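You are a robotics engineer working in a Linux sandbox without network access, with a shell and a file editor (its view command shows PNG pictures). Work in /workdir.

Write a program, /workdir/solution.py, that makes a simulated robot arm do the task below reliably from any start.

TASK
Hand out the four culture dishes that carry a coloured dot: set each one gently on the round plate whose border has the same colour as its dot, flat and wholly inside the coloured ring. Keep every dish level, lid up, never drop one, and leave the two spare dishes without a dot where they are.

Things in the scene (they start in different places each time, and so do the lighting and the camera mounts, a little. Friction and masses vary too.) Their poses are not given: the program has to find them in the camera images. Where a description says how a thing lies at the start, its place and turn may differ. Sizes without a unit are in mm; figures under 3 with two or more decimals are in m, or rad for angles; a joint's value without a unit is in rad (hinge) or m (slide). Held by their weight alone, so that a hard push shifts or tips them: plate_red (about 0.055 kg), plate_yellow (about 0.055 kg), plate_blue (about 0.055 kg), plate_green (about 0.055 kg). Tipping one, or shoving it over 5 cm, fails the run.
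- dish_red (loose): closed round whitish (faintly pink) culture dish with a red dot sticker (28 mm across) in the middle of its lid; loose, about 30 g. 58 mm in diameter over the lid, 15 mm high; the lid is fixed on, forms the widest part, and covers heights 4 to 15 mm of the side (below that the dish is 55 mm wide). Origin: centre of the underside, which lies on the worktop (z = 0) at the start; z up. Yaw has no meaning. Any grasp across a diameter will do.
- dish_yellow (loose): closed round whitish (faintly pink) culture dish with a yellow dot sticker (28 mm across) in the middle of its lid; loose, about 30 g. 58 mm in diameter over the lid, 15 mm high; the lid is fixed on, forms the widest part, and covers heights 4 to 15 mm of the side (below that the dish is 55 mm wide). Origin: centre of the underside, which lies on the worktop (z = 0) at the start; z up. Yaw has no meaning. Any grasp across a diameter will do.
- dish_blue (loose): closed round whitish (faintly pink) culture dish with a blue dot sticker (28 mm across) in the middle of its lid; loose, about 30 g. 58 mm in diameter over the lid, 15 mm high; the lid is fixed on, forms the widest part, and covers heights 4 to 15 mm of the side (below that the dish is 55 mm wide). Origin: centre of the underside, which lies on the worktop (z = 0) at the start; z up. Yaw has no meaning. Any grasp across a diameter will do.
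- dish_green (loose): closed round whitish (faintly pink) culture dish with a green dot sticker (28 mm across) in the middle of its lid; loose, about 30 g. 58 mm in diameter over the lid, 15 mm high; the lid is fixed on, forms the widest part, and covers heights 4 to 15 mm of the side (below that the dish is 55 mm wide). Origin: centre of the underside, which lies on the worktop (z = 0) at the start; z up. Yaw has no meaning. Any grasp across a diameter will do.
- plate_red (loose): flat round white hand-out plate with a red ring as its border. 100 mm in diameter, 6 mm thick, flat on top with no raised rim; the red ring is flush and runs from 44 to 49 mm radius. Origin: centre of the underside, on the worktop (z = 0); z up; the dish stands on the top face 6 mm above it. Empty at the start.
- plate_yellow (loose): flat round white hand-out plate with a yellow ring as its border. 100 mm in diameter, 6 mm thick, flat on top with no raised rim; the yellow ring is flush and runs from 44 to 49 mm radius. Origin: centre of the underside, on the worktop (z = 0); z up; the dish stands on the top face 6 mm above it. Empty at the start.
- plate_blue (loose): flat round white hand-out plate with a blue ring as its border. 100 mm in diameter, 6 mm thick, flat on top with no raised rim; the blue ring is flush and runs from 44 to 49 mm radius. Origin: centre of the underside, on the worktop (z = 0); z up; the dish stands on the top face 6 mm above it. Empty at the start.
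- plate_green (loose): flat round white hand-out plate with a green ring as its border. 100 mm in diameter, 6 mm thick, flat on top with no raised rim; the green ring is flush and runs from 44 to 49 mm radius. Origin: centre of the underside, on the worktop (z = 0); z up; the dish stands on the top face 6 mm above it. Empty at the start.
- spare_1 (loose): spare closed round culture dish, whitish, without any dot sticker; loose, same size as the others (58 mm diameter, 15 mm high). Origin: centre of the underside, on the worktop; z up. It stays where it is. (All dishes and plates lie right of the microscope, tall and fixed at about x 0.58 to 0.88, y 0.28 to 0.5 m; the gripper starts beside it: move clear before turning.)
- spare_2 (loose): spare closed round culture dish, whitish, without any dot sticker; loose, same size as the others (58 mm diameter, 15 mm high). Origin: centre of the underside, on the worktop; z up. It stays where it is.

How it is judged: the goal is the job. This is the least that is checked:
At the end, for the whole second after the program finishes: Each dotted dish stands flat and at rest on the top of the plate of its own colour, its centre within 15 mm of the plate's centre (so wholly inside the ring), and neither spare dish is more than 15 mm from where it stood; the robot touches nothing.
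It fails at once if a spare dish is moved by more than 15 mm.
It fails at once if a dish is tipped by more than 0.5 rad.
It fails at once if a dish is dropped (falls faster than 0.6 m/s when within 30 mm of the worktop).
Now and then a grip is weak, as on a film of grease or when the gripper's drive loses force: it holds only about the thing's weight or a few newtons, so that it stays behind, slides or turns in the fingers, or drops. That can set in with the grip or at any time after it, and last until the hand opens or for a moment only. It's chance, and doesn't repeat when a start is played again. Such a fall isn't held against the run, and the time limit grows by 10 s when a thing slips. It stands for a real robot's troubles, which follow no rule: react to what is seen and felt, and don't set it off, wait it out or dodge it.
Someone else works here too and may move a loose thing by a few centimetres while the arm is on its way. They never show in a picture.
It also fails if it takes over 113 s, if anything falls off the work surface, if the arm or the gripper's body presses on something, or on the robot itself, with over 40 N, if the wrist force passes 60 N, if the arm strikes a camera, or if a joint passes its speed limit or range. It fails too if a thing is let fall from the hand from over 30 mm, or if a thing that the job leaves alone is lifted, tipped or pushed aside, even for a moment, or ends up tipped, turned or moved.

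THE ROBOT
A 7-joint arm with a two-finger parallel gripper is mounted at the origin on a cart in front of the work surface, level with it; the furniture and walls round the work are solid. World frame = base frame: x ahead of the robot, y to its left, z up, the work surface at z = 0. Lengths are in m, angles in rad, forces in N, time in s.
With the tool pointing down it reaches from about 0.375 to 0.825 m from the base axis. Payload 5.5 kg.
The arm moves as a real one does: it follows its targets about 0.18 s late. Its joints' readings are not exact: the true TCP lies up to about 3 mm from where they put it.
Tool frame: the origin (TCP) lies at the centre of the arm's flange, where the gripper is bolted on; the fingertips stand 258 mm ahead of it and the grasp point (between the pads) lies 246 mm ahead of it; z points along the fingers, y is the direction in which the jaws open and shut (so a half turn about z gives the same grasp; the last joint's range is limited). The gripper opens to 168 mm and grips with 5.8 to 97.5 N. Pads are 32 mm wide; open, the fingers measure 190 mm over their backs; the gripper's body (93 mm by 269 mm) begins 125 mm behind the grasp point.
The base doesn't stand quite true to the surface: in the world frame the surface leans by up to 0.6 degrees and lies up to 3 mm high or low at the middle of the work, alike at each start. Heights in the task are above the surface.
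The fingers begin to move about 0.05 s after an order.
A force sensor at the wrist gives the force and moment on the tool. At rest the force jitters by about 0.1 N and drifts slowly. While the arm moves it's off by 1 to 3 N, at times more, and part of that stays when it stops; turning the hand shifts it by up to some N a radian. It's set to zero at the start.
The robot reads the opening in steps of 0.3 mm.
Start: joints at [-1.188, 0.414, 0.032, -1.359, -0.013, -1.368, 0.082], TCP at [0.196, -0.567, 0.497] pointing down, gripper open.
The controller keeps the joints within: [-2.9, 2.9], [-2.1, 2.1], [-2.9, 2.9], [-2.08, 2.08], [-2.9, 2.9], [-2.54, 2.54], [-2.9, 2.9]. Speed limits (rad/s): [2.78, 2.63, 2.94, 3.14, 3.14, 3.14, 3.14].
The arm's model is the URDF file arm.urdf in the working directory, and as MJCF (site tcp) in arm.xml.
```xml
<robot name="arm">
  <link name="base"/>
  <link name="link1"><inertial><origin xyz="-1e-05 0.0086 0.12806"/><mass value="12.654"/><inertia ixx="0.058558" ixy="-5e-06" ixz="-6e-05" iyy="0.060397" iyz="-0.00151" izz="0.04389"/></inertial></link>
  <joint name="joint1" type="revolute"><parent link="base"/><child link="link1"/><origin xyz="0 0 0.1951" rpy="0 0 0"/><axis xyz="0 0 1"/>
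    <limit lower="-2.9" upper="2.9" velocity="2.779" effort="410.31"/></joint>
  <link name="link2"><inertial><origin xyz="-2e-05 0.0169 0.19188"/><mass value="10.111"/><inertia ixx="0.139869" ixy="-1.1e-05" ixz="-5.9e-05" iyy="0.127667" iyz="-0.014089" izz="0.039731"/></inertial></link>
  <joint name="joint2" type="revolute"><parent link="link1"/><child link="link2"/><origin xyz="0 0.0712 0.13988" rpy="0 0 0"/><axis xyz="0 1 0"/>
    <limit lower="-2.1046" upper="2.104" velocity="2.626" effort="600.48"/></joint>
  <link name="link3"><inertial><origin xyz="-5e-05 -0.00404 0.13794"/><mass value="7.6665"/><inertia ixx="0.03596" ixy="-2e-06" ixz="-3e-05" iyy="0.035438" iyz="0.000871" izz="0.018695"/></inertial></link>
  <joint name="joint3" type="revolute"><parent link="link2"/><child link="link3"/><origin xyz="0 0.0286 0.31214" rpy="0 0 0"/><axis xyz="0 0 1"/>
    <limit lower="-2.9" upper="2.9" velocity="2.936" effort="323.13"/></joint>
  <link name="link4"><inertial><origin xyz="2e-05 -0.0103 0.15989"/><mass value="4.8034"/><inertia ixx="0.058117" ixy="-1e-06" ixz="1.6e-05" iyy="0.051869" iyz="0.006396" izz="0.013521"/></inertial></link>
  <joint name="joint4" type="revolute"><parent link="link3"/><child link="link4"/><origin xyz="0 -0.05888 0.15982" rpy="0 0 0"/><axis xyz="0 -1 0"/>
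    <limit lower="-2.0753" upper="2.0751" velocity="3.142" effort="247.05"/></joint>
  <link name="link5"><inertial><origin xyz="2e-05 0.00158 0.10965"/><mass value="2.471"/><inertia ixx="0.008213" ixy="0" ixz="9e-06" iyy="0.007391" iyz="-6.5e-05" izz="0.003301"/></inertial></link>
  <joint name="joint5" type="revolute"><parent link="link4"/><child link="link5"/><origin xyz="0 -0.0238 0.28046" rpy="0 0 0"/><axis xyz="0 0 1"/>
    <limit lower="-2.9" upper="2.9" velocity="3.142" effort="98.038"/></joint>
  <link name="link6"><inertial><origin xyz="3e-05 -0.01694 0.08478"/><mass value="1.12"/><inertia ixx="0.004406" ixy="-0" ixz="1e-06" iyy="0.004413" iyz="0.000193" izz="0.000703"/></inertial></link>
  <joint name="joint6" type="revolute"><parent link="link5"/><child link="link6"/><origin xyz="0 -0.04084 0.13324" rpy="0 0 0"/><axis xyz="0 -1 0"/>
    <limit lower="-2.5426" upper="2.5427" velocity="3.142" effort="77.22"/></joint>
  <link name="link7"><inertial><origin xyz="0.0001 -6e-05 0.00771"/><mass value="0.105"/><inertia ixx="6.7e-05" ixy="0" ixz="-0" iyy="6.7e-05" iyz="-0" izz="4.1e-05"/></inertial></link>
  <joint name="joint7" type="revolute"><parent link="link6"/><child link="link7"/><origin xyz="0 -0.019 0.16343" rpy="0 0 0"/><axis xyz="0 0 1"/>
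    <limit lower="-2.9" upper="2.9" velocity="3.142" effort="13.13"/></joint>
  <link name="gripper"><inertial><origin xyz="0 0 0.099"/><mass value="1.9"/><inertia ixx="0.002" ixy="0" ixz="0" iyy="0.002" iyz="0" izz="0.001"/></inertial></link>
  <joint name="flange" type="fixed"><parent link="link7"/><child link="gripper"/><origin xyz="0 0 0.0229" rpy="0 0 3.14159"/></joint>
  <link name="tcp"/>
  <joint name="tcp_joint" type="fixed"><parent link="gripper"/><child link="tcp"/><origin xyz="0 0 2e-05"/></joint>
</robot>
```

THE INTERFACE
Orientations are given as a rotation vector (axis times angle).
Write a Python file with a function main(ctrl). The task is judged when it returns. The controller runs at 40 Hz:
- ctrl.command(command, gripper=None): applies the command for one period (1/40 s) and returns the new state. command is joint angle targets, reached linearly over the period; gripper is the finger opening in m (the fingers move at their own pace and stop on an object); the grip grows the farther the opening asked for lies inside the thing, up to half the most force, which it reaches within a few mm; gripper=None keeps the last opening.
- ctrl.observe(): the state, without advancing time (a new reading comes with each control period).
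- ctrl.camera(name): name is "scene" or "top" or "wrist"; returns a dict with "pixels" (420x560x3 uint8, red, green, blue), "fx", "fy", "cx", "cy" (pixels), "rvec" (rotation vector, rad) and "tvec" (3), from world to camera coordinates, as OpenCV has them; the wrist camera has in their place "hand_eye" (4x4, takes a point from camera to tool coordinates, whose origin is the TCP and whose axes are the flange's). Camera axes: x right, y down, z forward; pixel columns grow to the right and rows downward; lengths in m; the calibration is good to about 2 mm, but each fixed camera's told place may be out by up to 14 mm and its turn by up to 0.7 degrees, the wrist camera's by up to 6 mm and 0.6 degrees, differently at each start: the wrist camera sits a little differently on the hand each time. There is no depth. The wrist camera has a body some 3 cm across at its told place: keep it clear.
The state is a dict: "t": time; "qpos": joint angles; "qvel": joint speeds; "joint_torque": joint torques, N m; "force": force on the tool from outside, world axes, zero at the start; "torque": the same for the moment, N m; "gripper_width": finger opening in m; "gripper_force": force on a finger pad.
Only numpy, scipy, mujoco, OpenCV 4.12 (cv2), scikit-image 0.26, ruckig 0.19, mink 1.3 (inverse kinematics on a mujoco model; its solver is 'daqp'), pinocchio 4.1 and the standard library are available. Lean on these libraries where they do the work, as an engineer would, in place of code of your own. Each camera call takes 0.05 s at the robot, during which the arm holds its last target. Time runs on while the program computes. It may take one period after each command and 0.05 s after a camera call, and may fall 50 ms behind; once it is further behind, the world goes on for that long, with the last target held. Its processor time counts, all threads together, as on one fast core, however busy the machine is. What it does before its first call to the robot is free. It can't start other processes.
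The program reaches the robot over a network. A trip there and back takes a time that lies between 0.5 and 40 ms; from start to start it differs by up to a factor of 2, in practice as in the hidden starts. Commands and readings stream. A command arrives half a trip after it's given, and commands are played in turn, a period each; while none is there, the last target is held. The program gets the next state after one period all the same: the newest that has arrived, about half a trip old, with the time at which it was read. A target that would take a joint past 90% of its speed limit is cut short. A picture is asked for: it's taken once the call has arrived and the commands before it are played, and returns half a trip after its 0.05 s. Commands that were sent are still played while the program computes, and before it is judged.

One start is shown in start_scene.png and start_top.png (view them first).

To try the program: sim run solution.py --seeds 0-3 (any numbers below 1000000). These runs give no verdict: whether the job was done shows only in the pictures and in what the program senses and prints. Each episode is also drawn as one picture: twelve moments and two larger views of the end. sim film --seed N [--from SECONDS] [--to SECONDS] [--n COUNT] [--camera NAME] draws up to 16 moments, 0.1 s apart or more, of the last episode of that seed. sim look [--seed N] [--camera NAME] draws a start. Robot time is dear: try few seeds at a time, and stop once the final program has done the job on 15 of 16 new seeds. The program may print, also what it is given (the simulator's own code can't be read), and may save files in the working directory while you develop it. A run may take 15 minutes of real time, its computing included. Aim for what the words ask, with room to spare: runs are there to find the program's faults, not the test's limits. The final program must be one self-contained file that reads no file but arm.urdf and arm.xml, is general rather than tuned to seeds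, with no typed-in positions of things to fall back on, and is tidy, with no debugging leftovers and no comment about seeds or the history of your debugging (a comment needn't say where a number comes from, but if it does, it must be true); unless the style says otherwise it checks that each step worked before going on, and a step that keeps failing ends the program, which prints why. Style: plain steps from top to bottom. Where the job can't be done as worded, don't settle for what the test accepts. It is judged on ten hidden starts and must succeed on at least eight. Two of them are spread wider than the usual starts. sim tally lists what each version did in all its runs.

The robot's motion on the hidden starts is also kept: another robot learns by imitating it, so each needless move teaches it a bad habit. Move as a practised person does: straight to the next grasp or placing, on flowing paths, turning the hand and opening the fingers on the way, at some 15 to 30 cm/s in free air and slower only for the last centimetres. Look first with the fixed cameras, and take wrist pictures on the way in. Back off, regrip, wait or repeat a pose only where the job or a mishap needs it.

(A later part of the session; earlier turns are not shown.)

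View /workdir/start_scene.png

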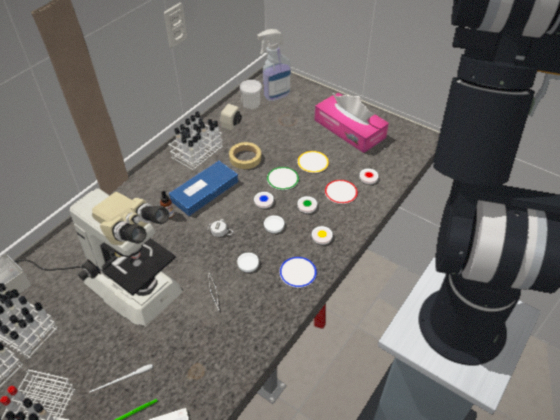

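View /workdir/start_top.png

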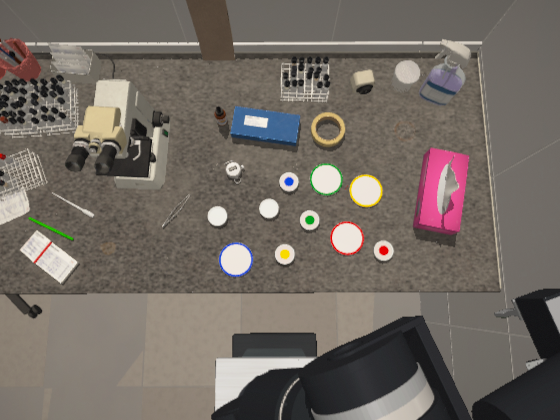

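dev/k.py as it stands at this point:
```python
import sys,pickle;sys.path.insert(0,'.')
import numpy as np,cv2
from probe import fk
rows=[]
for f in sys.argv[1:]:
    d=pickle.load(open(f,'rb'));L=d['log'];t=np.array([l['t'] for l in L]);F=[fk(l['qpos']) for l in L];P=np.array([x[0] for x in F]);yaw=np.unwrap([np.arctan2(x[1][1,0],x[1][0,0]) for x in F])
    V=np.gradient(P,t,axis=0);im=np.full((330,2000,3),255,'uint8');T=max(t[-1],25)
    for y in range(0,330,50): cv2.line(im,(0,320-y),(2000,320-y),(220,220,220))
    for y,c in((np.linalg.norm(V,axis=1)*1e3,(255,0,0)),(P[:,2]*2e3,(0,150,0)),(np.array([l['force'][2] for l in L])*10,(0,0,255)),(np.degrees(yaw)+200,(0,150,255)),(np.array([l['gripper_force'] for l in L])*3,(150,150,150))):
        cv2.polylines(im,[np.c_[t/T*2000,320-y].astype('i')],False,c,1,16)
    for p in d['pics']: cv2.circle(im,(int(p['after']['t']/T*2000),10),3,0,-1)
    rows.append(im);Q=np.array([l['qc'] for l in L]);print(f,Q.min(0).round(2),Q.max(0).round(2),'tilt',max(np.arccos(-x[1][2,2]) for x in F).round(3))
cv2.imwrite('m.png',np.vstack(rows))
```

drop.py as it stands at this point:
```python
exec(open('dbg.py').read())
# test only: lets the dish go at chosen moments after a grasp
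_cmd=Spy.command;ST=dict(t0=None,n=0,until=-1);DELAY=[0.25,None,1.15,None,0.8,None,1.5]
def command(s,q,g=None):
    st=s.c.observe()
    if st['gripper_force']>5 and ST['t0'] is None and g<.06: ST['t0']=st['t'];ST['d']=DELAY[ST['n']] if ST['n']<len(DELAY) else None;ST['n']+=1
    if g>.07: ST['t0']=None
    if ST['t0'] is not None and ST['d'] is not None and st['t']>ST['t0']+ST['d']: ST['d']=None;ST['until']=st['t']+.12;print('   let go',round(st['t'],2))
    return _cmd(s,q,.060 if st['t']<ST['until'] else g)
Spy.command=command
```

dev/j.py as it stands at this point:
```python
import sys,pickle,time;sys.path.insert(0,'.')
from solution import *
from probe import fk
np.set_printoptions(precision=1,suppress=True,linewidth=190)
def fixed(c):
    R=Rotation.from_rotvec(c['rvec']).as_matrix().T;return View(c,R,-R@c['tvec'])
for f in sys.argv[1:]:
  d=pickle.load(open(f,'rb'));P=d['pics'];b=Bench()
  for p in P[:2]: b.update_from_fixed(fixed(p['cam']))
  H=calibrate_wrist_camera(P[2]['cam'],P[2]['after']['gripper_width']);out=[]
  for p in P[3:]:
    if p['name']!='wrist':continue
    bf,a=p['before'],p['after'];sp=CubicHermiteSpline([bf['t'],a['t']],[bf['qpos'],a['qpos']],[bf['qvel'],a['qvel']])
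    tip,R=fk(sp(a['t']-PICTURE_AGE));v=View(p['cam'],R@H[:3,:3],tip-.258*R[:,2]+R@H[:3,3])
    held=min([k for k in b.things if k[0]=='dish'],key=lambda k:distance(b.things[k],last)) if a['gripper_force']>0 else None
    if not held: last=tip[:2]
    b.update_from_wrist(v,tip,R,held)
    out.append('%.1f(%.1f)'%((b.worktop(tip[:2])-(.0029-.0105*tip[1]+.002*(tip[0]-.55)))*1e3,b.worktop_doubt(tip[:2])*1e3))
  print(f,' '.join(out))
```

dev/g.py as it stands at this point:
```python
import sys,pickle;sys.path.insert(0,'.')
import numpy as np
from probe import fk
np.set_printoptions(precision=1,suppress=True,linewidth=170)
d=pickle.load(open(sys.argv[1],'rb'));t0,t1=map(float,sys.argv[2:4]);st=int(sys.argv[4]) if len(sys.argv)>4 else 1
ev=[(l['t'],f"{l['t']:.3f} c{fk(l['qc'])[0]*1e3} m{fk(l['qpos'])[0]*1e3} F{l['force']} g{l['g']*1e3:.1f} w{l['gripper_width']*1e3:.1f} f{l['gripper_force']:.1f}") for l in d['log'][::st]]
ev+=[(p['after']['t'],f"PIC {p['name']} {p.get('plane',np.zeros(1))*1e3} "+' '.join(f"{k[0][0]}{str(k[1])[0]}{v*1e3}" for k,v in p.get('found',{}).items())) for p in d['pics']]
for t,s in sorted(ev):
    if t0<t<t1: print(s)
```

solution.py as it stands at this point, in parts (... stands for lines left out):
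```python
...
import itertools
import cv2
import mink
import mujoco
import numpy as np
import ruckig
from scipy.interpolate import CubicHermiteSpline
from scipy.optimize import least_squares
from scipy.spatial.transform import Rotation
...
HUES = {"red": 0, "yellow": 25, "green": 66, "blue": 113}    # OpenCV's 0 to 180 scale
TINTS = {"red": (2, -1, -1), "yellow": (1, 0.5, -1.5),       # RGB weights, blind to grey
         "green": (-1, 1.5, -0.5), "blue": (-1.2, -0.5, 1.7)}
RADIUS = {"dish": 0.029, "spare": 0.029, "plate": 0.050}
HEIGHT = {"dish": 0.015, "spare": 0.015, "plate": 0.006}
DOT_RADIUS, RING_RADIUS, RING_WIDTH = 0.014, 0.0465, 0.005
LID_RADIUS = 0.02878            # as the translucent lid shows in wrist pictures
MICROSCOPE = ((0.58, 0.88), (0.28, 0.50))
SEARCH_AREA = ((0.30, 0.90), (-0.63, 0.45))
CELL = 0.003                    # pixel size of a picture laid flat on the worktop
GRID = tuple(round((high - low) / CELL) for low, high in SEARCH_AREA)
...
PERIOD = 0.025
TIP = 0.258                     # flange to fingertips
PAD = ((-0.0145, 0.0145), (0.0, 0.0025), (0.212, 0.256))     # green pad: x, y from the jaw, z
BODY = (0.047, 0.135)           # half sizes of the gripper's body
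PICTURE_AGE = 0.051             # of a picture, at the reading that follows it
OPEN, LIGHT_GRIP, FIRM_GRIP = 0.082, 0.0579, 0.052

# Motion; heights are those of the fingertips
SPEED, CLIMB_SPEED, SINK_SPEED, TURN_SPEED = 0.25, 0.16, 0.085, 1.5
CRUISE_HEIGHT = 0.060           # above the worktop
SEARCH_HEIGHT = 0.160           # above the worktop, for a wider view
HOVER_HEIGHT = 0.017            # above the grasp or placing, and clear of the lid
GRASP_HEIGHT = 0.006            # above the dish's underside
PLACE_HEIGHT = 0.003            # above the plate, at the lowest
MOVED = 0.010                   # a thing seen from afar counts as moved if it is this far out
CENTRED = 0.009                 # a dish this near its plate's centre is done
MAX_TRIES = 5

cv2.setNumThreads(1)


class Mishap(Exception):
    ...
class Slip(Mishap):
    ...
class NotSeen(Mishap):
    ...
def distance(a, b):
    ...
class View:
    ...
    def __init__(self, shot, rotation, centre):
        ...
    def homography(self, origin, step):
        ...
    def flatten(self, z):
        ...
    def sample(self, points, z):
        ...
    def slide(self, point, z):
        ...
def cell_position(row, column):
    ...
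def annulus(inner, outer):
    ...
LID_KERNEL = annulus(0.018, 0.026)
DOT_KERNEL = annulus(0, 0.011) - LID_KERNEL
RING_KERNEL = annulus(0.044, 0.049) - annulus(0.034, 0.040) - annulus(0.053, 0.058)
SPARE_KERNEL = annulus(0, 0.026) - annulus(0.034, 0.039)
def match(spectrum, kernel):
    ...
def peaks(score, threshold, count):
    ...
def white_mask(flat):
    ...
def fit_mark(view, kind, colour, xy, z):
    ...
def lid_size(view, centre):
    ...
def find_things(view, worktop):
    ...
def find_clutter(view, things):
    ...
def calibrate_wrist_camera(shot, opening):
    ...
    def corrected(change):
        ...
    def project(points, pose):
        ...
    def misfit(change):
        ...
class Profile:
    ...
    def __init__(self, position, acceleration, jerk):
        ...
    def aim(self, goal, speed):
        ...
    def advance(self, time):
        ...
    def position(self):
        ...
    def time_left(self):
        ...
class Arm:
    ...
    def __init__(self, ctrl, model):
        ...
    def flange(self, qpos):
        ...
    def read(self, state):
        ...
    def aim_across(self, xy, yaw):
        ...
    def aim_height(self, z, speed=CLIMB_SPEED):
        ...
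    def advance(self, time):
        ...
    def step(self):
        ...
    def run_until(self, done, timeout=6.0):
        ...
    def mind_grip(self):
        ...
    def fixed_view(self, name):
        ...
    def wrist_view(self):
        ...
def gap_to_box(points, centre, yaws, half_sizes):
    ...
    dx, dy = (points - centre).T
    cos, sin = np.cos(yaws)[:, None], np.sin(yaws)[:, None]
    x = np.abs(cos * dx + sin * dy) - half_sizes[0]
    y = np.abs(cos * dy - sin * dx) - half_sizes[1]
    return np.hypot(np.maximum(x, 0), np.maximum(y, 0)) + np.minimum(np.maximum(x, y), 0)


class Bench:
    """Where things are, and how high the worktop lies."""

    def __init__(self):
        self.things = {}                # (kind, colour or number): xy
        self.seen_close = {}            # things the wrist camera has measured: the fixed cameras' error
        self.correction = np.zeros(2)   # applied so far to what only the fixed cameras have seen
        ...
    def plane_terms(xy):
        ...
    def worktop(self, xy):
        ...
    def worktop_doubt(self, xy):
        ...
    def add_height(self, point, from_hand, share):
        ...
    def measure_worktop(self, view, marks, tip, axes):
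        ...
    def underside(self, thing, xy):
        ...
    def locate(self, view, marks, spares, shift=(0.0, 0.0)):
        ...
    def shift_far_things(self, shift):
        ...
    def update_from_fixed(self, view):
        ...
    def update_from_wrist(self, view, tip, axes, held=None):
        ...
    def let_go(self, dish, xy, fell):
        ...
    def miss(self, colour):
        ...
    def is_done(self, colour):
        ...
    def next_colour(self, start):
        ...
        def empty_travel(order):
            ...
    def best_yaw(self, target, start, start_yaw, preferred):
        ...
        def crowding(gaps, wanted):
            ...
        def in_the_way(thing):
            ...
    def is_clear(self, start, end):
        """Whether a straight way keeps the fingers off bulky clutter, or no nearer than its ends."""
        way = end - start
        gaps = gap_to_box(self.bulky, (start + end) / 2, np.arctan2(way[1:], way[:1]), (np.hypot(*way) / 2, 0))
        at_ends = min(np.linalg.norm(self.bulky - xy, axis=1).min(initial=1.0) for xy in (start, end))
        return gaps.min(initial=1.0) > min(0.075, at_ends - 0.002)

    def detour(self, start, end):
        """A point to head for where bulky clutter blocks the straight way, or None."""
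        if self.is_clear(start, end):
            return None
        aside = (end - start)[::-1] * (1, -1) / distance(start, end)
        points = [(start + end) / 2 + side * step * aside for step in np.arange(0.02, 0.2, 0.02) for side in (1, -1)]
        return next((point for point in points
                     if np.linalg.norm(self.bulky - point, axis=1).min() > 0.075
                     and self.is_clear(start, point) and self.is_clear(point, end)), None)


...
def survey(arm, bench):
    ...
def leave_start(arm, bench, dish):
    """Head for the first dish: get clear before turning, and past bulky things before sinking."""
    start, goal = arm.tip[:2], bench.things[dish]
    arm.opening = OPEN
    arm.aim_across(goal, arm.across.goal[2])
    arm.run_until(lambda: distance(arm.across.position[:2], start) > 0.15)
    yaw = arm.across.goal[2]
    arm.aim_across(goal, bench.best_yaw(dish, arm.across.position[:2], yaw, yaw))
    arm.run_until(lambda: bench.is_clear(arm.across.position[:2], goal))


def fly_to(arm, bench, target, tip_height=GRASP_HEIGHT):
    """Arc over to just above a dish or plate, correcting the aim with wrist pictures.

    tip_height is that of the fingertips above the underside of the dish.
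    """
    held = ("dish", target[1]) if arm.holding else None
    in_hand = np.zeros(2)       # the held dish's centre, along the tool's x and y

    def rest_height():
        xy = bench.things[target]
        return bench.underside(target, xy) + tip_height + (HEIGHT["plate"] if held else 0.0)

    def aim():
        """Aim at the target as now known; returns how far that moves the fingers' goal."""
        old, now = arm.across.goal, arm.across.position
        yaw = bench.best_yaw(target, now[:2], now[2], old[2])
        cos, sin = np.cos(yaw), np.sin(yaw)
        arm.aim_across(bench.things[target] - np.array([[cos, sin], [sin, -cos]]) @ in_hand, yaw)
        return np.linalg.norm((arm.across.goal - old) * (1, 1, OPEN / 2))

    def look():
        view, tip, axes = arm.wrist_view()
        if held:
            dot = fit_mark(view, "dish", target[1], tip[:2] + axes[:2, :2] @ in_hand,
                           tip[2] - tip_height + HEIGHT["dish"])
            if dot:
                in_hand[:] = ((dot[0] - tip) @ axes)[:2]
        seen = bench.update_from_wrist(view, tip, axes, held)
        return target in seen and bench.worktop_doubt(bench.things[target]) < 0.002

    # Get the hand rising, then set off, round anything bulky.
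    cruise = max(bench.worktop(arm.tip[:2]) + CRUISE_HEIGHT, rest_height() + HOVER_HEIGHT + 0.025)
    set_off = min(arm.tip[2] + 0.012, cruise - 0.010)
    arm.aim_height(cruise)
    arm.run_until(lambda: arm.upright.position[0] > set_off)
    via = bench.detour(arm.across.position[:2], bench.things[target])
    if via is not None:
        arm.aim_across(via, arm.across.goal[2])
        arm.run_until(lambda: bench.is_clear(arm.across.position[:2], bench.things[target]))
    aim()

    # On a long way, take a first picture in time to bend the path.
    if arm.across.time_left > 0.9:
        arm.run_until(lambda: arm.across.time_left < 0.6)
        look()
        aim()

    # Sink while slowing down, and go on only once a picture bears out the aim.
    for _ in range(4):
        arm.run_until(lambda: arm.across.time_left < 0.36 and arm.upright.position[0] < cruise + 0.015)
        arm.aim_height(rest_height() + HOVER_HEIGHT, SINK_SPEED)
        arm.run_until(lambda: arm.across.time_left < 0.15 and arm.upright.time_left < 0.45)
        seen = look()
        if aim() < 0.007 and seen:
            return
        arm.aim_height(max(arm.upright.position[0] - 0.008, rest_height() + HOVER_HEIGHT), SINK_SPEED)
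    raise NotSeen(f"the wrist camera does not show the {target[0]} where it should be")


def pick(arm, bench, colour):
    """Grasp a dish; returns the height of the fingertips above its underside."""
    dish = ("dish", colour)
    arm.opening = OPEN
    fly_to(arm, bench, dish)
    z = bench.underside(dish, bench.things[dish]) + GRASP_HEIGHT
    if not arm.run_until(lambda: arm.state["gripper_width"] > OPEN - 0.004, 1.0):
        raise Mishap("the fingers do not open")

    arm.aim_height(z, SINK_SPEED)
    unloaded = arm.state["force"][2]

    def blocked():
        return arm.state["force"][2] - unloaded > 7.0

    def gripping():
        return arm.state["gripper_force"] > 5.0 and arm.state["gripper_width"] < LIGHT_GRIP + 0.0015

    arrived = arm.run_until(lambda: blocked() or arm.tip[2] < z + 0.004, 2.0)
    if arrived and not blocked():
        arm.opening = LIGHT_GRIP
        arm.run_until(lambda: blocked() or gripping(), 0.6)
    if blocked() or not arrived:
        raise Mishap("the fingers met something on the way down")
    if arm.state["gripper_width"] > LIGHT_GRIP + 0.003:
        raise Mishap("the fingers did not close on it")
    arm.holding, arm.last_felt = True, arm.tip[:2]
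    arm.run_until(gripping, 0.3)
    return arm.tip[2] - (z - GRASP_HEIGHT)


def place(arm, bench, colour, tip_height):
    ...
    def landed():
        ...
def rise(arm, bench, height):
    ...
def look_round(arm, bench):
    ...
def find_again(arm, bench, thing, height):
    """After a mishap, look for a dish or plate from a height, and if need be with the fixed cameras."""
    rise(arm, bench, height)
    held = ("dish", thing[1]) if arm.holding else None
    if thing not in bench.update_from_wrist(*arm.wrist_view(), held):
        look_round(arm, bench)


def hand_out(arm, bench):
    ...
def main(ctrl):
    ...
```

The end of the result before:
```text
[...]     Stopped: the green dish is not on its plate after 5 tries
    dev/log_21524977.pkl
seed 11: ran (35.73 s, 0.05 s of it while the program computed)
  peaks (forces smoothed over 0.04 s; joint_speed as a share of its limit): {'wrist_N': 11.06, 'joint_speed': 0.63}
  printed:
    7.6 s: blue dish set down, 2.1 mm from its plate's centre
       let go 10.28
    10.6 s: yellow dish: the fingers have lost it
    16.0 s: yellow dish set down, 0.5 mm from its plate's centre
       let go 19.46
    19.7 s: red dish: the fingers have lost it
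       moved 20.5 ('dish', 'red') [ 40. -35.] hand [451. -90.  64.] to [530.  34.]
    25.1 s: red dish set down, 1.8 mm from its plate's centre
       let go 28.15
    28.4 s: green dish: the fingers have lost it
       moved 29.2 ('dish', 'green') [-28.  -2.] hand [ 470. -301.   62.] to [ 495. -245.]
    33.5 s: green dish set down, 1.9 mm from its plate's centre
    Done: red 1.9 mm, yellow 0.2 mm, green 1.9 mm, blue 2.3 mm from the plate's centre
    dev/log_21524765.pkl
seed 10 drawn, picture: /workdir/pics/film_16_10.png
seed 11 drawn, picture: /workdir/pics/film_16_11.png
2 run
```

```bash
cd /workdir; python - <<'E'
import pickle,cv2,numpy as np
I=[]
for f,ts in ((21524977,(14,22,30.6,32)),(21524765,(10.6,20,28.5,29.5))):
    d=pickle.load(open(f'dev/log_{f}.pkl','rb'))
    I.append(np.hstack([next(p for p in d['pics'] if p['name']=='wrist' and p['after']['t']>t)['cam']['pixels'][...,::-1] for t in ts]))
cv2.imwrite('m2.png',np.vstack(I))
E
python dev/k.py dev/log_*.pkl; sim film --seed 10 --from 30.1 --to 31.2 --n 12 --camera wrist
```

View /workdir/m2.png

View /workdir/pics/film_16_10.png

```text
dev/log_21524765.pkl [-1.19  0.27 -0.26 -2.05 -0.03 -1.37 -1.84] [ 0.74  0.77  0.05 -1.33  0.17 -0.69  0.98] tilt 0.014
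dev/log_21524977.pkl [-1.19  0.2  -0.1  -2.05 -0.04 -1.37 -0.26] [ 0.35  0.82  0.05 -1.23  0.06 -0.7   1.76] tilt 0.012
picture: /workdir/pics/part_0_10.png
```

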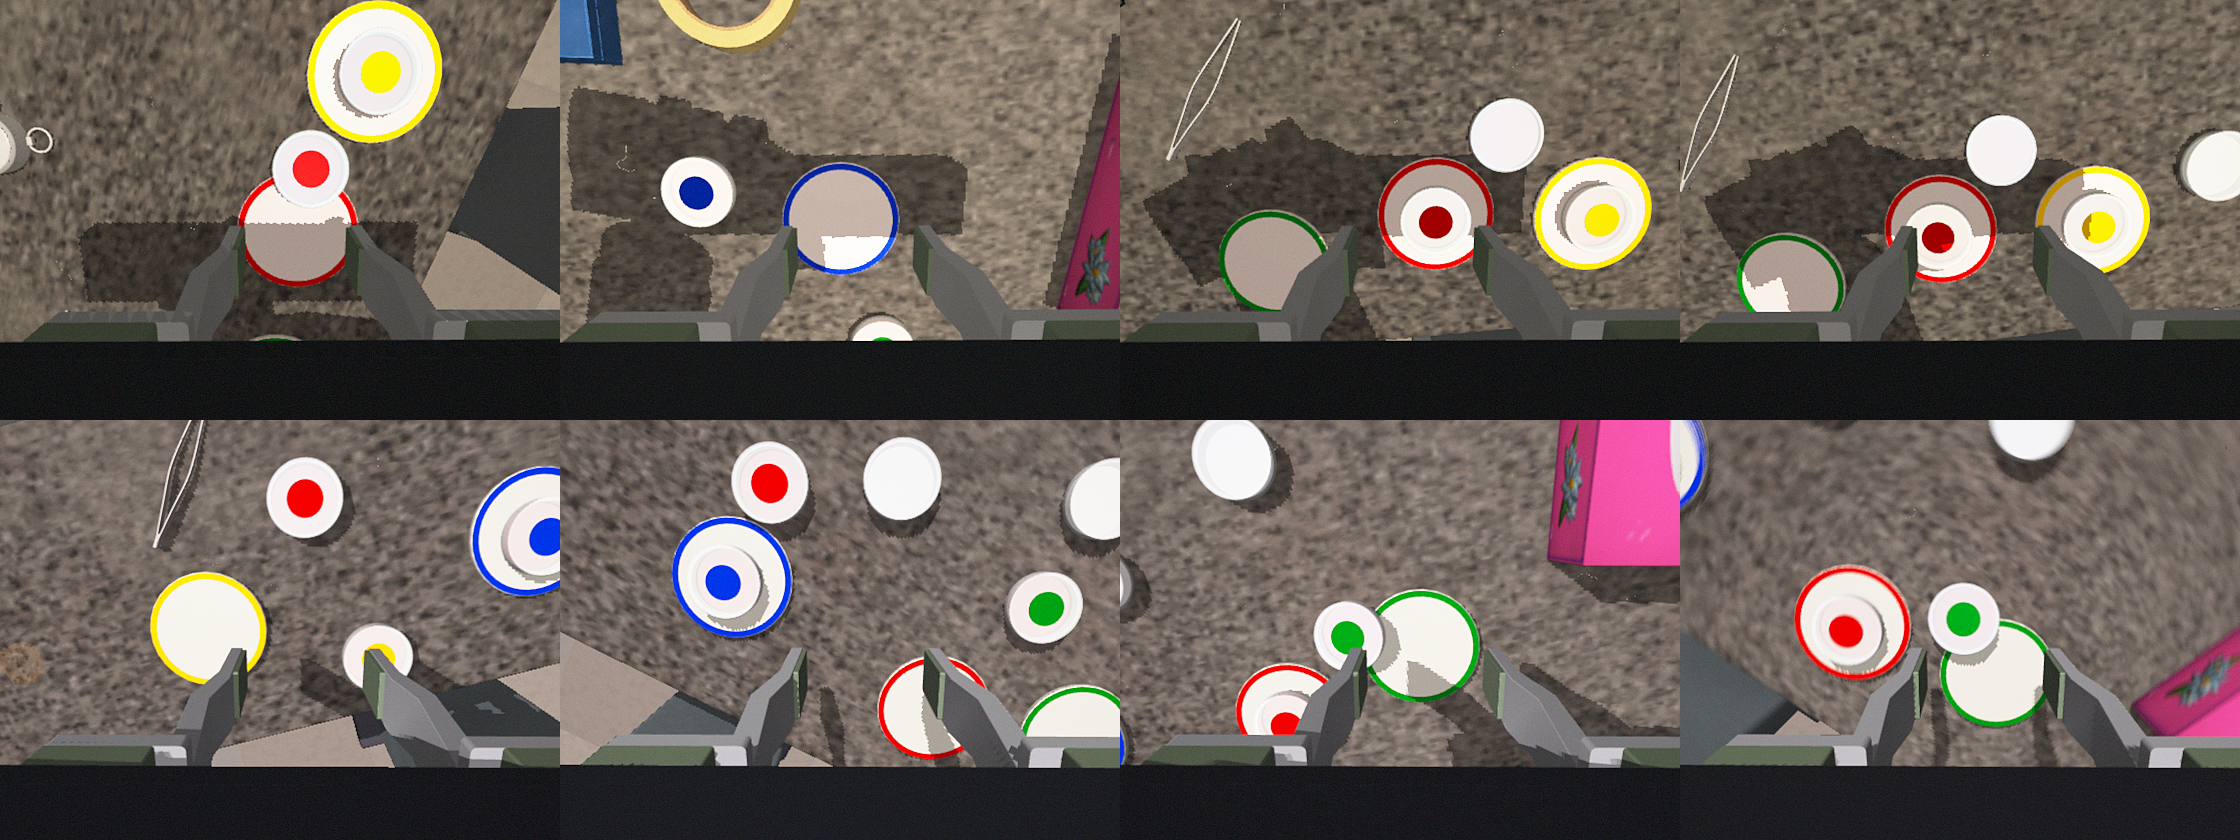

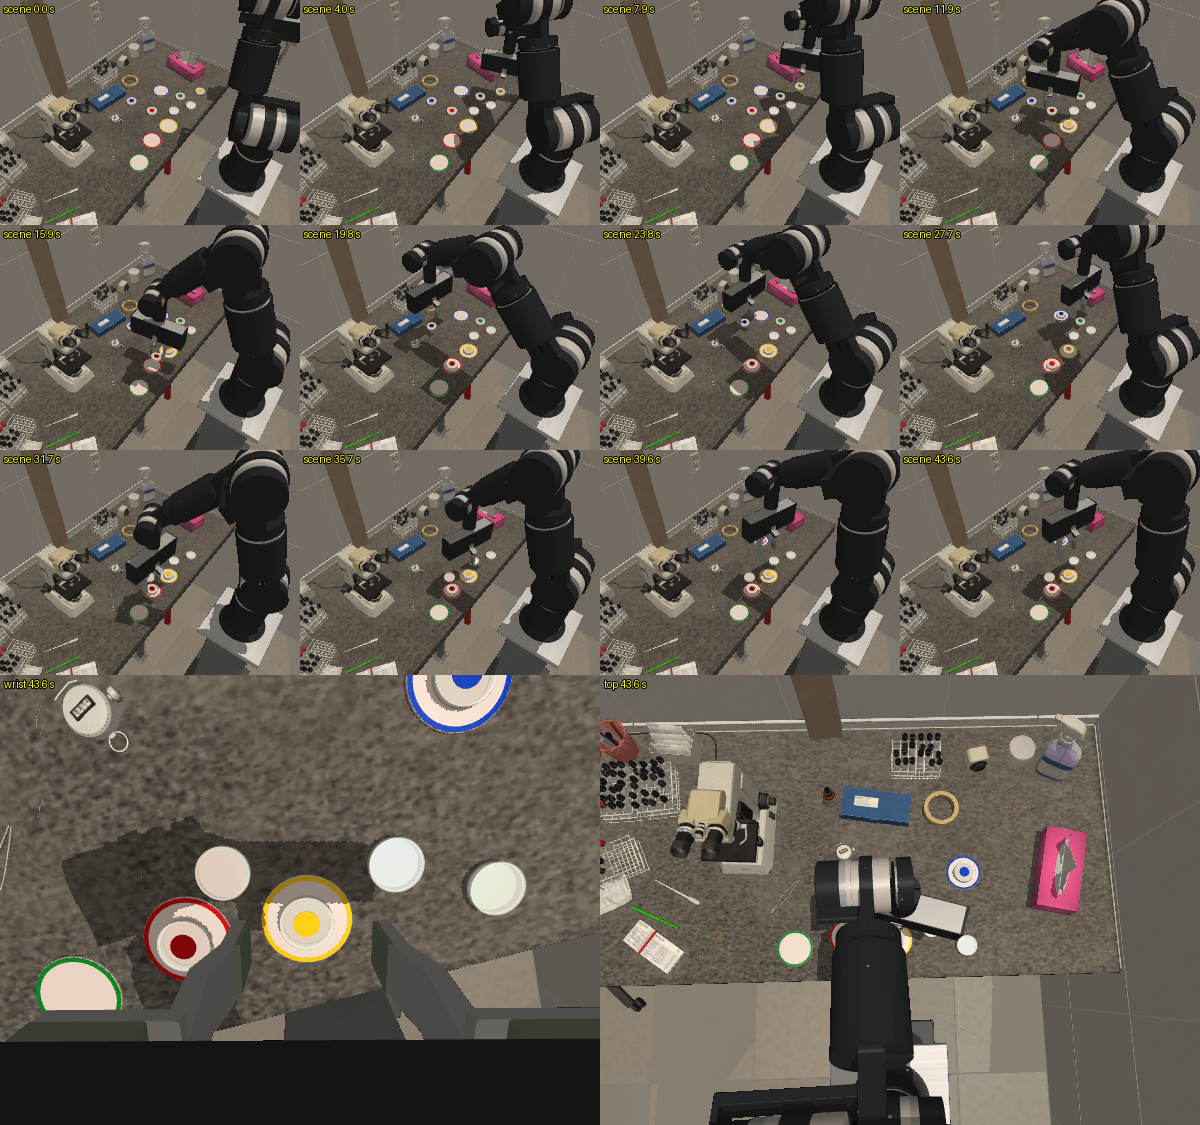

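```bash
cd /workdir; python - <<'E'
s=open('solution.py').read()
def rep(a,b):
    global s
    assert s.count(a)==1,a
    s=s.replace(a,b)
def between(a,b,new):
    global s
    i=s.index(a);j=s.index(b,i);s=s[:i]+new+s[j:]
rep("class Bench:",'''def gap_to_way(points, start, end):
    """Least distance from points to the straight way from start to end."""
    way = end - start
    heading = np.arctan2(way[1:], way[:1])
    return gap_to_box(points, (start + end) / 2, heading, (np.hypot(*way) / 2, 0)).min(initial=1.0)


class Bench:''')
between("        way = end - start\n        gaps","    def detour",'''        at_ends = min(gap_to_way(self.bulky, xy, xy) for xy in (start, end))
        return gap_to_way(self.bulky, start, end) > min(BERTH, at_ends - 0.002)

''')
between("        points = [(start + end) / 2 + side","# ------",'''        for offset, side in itertools.product(np.arange(0.02, 0.2, 0.02), (1, -1)):
            via = (start + end) / 2 + side * offset * aside
            if gap_to_way(self.bulky, via, via) > BERTH and self.is_clear(start, via) and self.is_clear(via, end):
                return via
        return None


''')
rep("HOVER_HEIGHT = 0.017            # above the grasp or placing, and clear of the lid\n","HOVER_HEIGHT = 0.023            # above what the dish or plate rests on: clear of a lid\n")
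rep("SEARCH_HEIGHT = 0.160","CARRY_HEIGHT = 0.038            # above the worktop: the dish just clears those on plates\nSEARCH_HEIGHT = 0.160")
rep("MOVED = 0.010","BERTH = 0.075                   # from the hand's way to clutter\nMOVED = 0.010")
between("    def rest_height():","    def aim():",'''    def hover_height():
        return bench.underside(target, bench.things[target]) + HOVER_HEIGHT

''')
between("    cruise = max(bench","    set_off =",'''    if held and gap_to_way(bench.clutter, arm.tip[:2], bench.things[target]) > BERTH:
        cruise = max(bench.worktop(arm.tip[:2]), bench.worktop(bench.things[target])) + CARRY_HEIGHT
    else:
        cruise = max(bench.worktop(arm.tip[:2]) + CRUISE_HEIGHT, hover_height() + 0.025)
''')
s=s.replace("rest_height() + HOVER_HEIGHT","hover_height()")
rep('''if need be with the fixed cameras."""
    rise(arm, bench, height)
    held = ("dish", thing[1]) if arm.holding else None
    if thing not in bench.update_from_wrist(*arm.wrist_view(), held):
        look_round(arm, bench)
''','''if need be with the fixed cameras."""
    rise(arm, bench, height)
    held = ("dish", thing[1]) if arm.holding else None
    if thing not in bench.update_from_wrist(*arm.wrist_view(), held):
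        look_round(arm, bench)
''')
rep('''            arm.opening = OPEN
            find_again(arm, bench, dish, SEARCH_HEIGHT if isinstance(mishap, NotSeen) else CRUISE_HEIGHT)
''','''            arm.opening = OPEN
            if isinstance(mishap, NotSeen):
                find_again(arm, bench, dish, SEARCH_HEIGHT)
                if dish in bench.guessed:
                    raise Mishap(f"no camera shows the {colour} dot; the dish may lie lid down") from mishap
            else:
                find_again(arm, bench, dish, CRUISE_HEIGHT)
''')
open('solution.py','w').write(s)
E
sed -i 's/DELAY=\[.*\]$/DELAY=[1.3,None,1.0,None,0.8,None,1.5]/' drop.py
mv dev/log_* dev/old; sim run drop.py --seeds 10,12,13 || true
```

```text
seed 10: ran (39.41 s, 0.05 s of it while the program computed)
  peaks (forces smoothed over 0.04 s; joint_speed as a share of its limit): {'wrist_N': 12.05, 'joint_speed': 0.57}
  printed:
       let go 4.91
    5.3 s: yellow dish: the fingers have lost it
       moved 5.9 ('dish', 'yellow') [-10.  20.] hand [437. -12.  63.] to [ 426. -167.]
    10.3 s: yellow dish set down, 0.6 mm from its plate's centre
       let go 13.68
    14.0 s: red dish: the fingers have lost it
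       moved 14.8 ('dish', 'red') [-12.  16.] hand [441. 126.  58.] to [489.  57.]
    18.4 s: red dish set down, 1.5 mm from its plate's centre
       let go 22.14
    22.4 s: blue dish: the fingers have lost it
       moved 23.0 ('dish', 'blue') [-13. -19.] hand [ 626. -234.   61.] to [ 673. -109.]
    27.1 s: blue dish set down, 0.6 mm from its plate's centre
       let go 30.89
    31.2 s: green dish: the fingers have lost it
       moved 32.0 ('dish', 'green') [20. 49.] hand [446. 132.  62.] to [489.  19.]
    37.2 s: green dish set down, 1.2 mm from its plate's centre
    Done: red 1.8 mm, yellow 0.9 mm, green 1.2 mm, blue 0.6 mm from the plate's centre
    dev/log_21539568.pkl
seed 12: ran (24.2 s, 0.05 s of it while the program computed)
  peaks (forces smoothed over 0.04 s; joint_speed as a share of its limit): {'wrist_N': 11.85, 'joint_speed': 0.39}
  printed:
       let go 5.17
    5.5 s: green dish: the fingers have lost it
    11.5 s: yellow dish set down, 0.2 mm from its plate's centre
       let go 15.27
    15.6 s: blue dish: the fingers have lost it
       moved 16.5 ('dish', 'blue') [23. 19.] hand [500. -44.  61.] to [504. -48.]
    22.0 s: red dish set down, 0.4 mm from its plate's centre
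    Done: red 0.4 mm, yellow 0.2 mm, green 5.9 mm, blue 7.3 mm from the plate's centre
    dev/log_21536518.pkl
seed 13: ran (42.78 s, 0.06 s of it while the program computed)
  peaks (forces smoothed over 0.04 s; joint_speed as a share of its limit): {'wrist_N': 12.44, 'joint_speed': 0.46}; upsets: ['dish_red was moved 32 mm at 1.8 s']
  printed:
       moved 2.7 ('dish', 'red') [-18. -26.] hand [ 539. -255.   65.] to [ 528. -277.]
       let go 6.07
    6.3 s: red dish: the fingers have lost it
       moved 7.2 ('dish', 'red') [-1. 21.] hand [550. -19.  61.] to [538. -89.]
    10.8 s: red dish set down, 0.3 mm from its plate's centre
       let go 14.06
    14.4 s: green dish: the fingers have lost it
    20.3 s: green dish set down, 1.5 mm from its plate's centre
       let go 23.79
    24.1 s: blue dish: the fingers have lost it
       moved 24.7 ('dish', 'blue') [-19. -15.] hand [498. -98.  62.] to [606. -21.]
    29.0 s: blue dish set down, 0.7 mm from its plate's centre
       let go 34.08
    34.4 s: yellow dish: the fingers have lost it
    40.6 s: yellow dish set down, 4.1 mm from its plate's centre
    Done: red 3.6 mm, yellow 4.1 mm, green 1.7 mm, blue 0.7 mm from the plate's centre
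    dev/log_21541621.pkl
seed 10 drawn, picture: /workdir/pics/film_19_10.png
seed 12 drawn, picture: /workdir/pics/film_19_12.png
seed 13 drawn, picture: /workdir/pics/film_19_13.png
3 run
```

```bash
cd /workdir; python dev/k.py dev/log_*.pkl; python - <<'E'
import pickle,cv2,numpy as np
d=pickle.load(open('dev/log_21541621.pkl','rb'))
I=[p['cam']['pixels'][...,::-1] for p in d['pics'] if p['name']=='wrist' and p['after']['t']>34.4]
I=(I+[0*I[0]]*8)[:8]
cv2.imwrite('m2.png',np.vstack([np.hstack(I[:4]),np.hstack(I[4:])]))
E
```

View /workdir/m.png

View /workdir/m2.png

```text
dev/log_21536518.pkl [-1.19  0.28 -0.22 -2.05 -0.04 -1.37  0.08] [ 0.68  0.78  0.05 -1.27  0.14 -0.69  1.51] tilt 0.009
dev/log_21539568.pkl [-1.19  0.27 -0.1  -2.05 -0.04 -1.37 -0.8 ] [ 0.61  0.82  0.05 -1.24  0.06 -0.7   2.41] tilt 0.012
dev/log_21541621.pkl [-1.19  0.27 -0.42 -2.05 -0.03 -1.37 -1.98] [ 0.7   0.74  0.05 -1.34  0.27 -0.69  2.26] tilt 0.01
```

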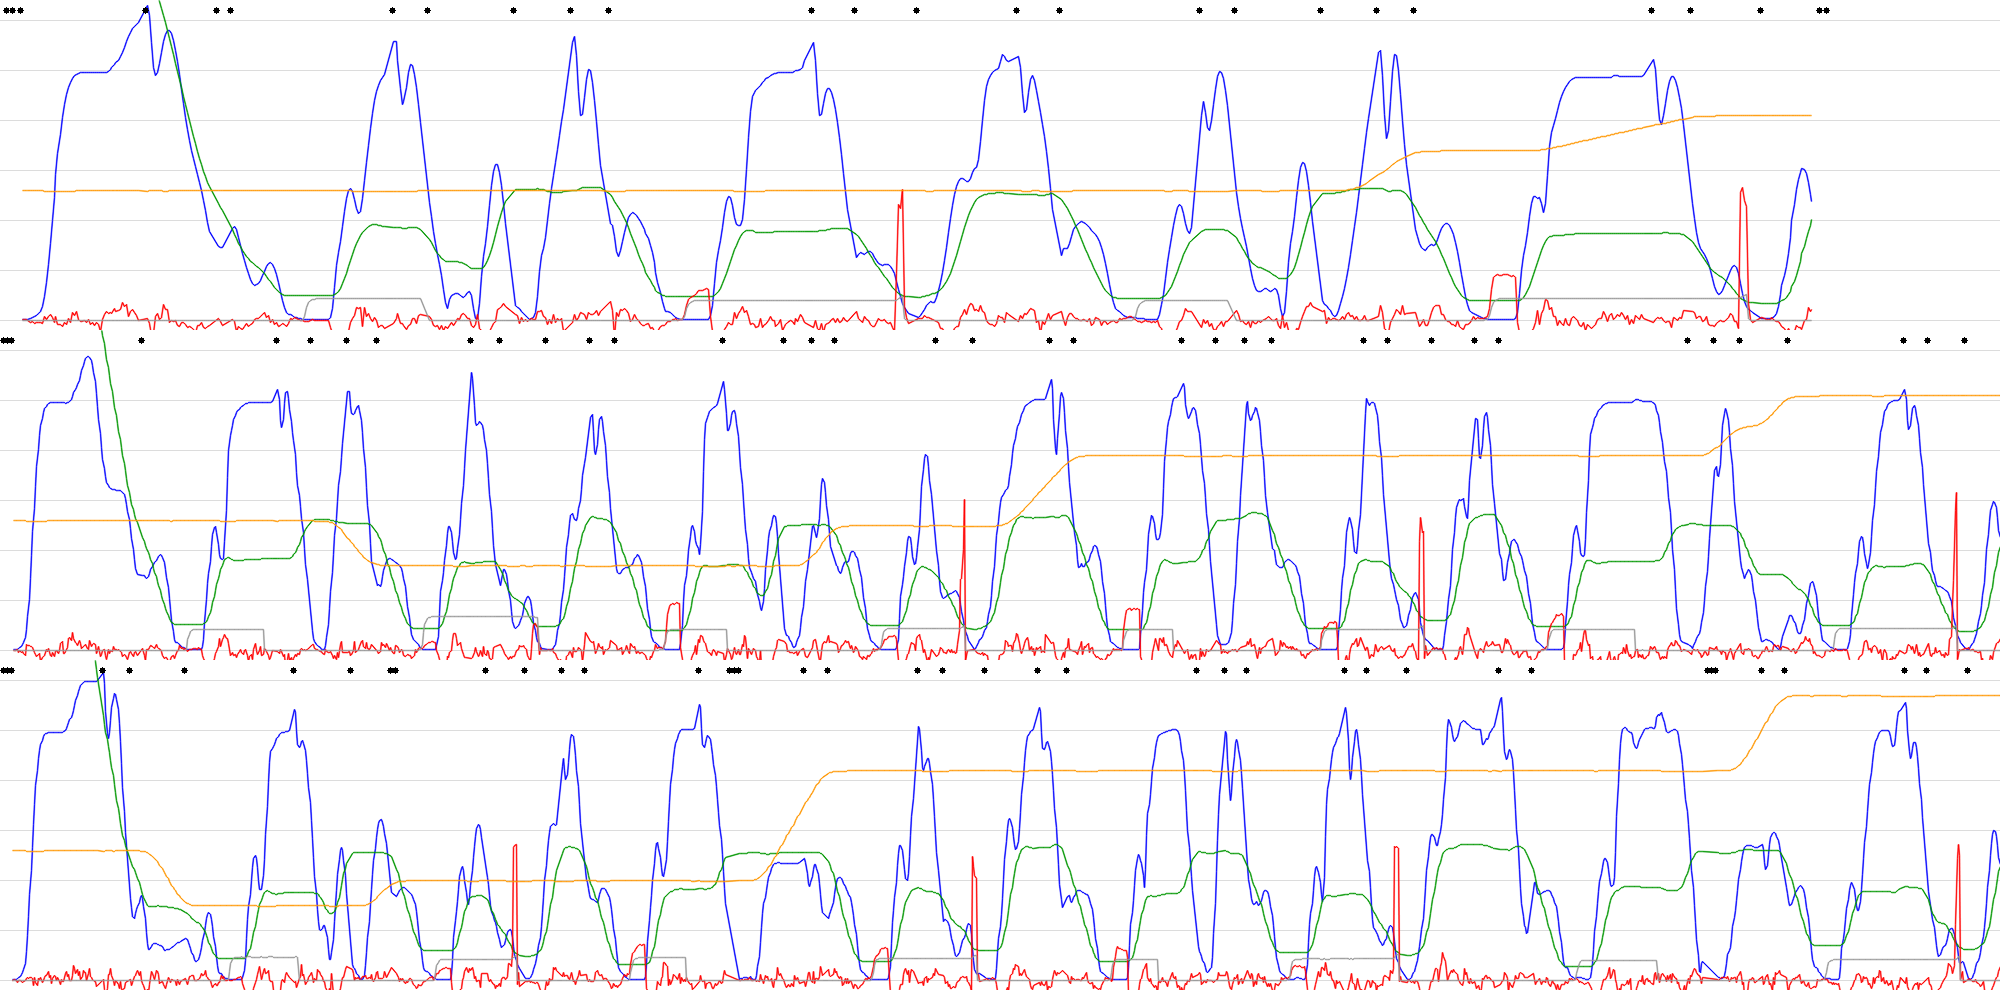

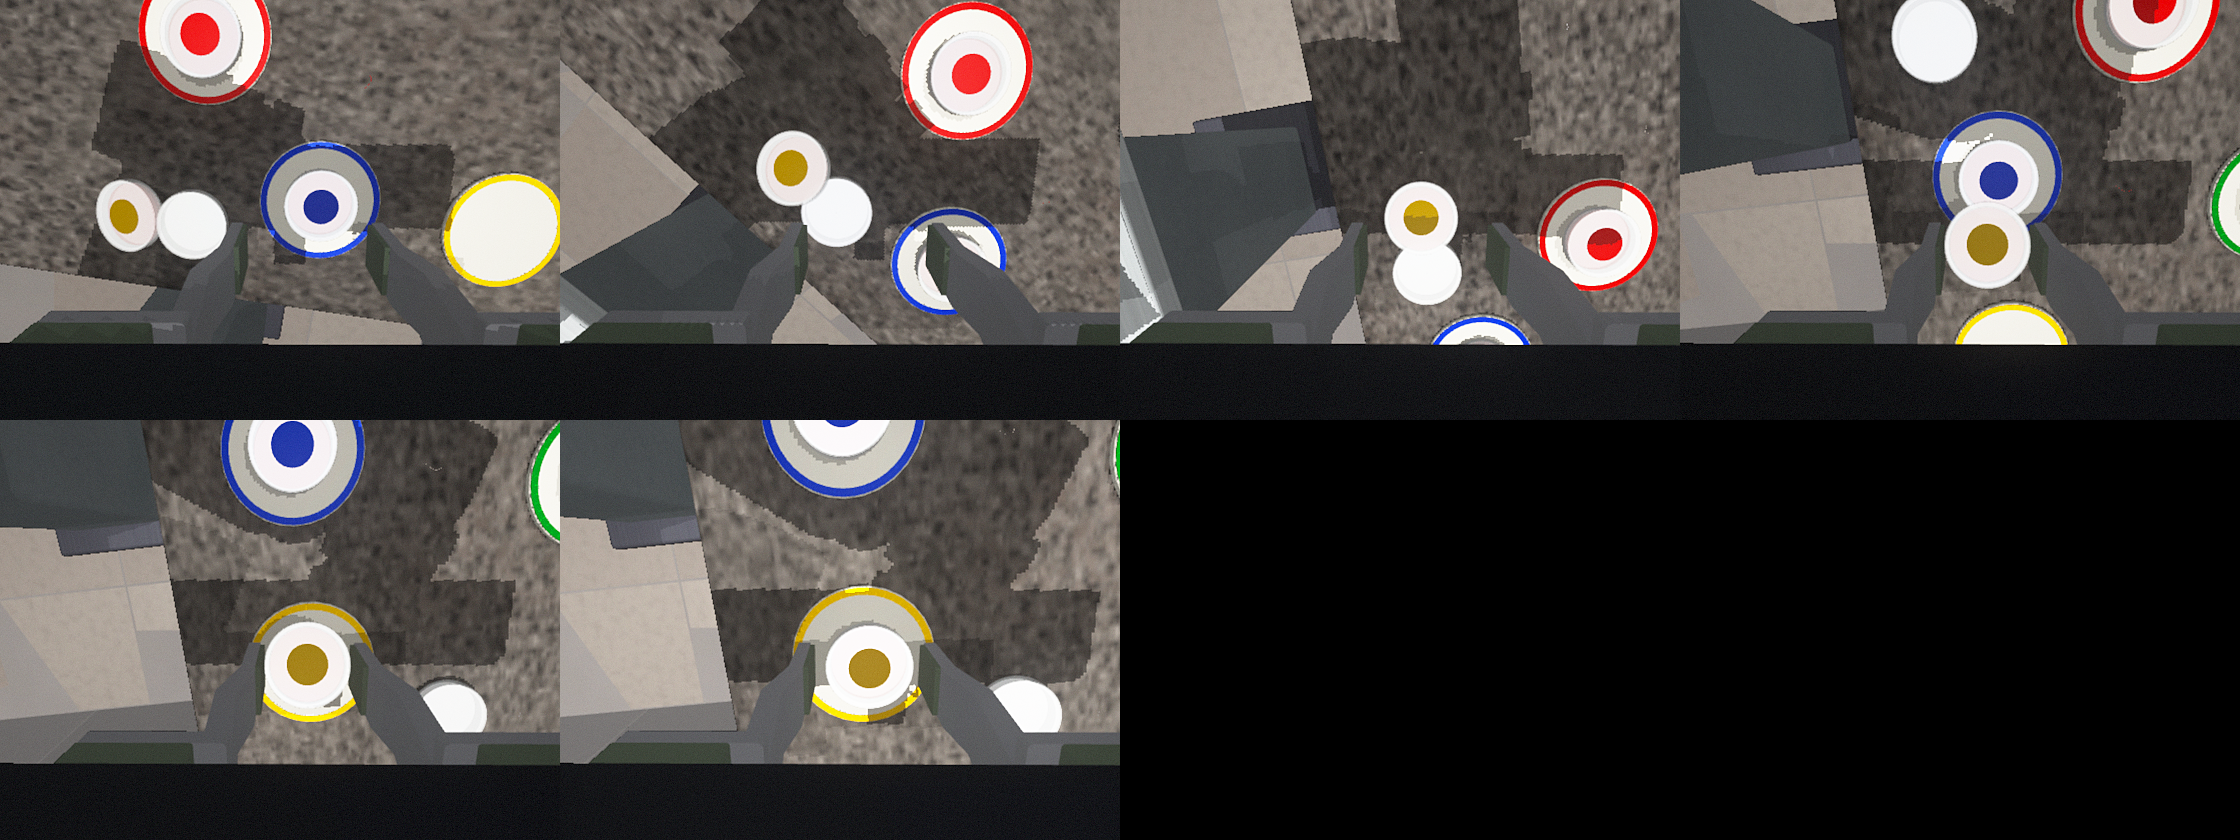

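```bash
cd /workdir; python dev/j.py dev/log_21536518.pkl; python dev/g.py dev/log_21536518.pkl 0 3.2 1000; python - <<'E'
import pickle,cv2,numpy as np
d=pickle.load(open('dev/log_21536518.pkl','rb'))
cv2.imwrite('m2.png',np.hstack([p['cam']['pixels'][...,::-1] for p in d['pics'][3:6]]))
E
```

View /workdir/m2.png

```text
dev/log_21536518.pkl -2.6(4.4) -1.2(2.8) 0.1(0.8) 0.0(0.8) -0.1(0.8) 0.0(0.7) 0.2(0.7) 0.7(0.7) 0.9(1.2) 0.8(1.1) -0.1(0.6) 0.1(0.5) 0.7(0.5) 0.7(0.5) 0.2(0.4) 0.0(0.4) -0.2(0.5) -0.3(0.6) -0.3(0.7) -0.1(0.7) 0.1(0.5)
PIC top [0.] 
PIC scene [0.] 
PIC wrist [0.] 
0.275 c[ 196.  -566.8  238. ] m[ 196.  -566.8  238. ] F[-0.1 -0.1  0. ] g82.0 w167.6 f0.0
PIC wrist [ 3.8  1.  -1.8] pg[ 664.5 -207.9] dg[ 498.3 -308.2]
PIC wrist [ 4.5  1.1 -2.1] pg[ 664.3 -207.8] dg[ 497.8 -307.4]
PIC wrist [ 5.  -1.8 -4.2] pg[ 663.8 -208.5] dg[ 498.3 -308.6]
```

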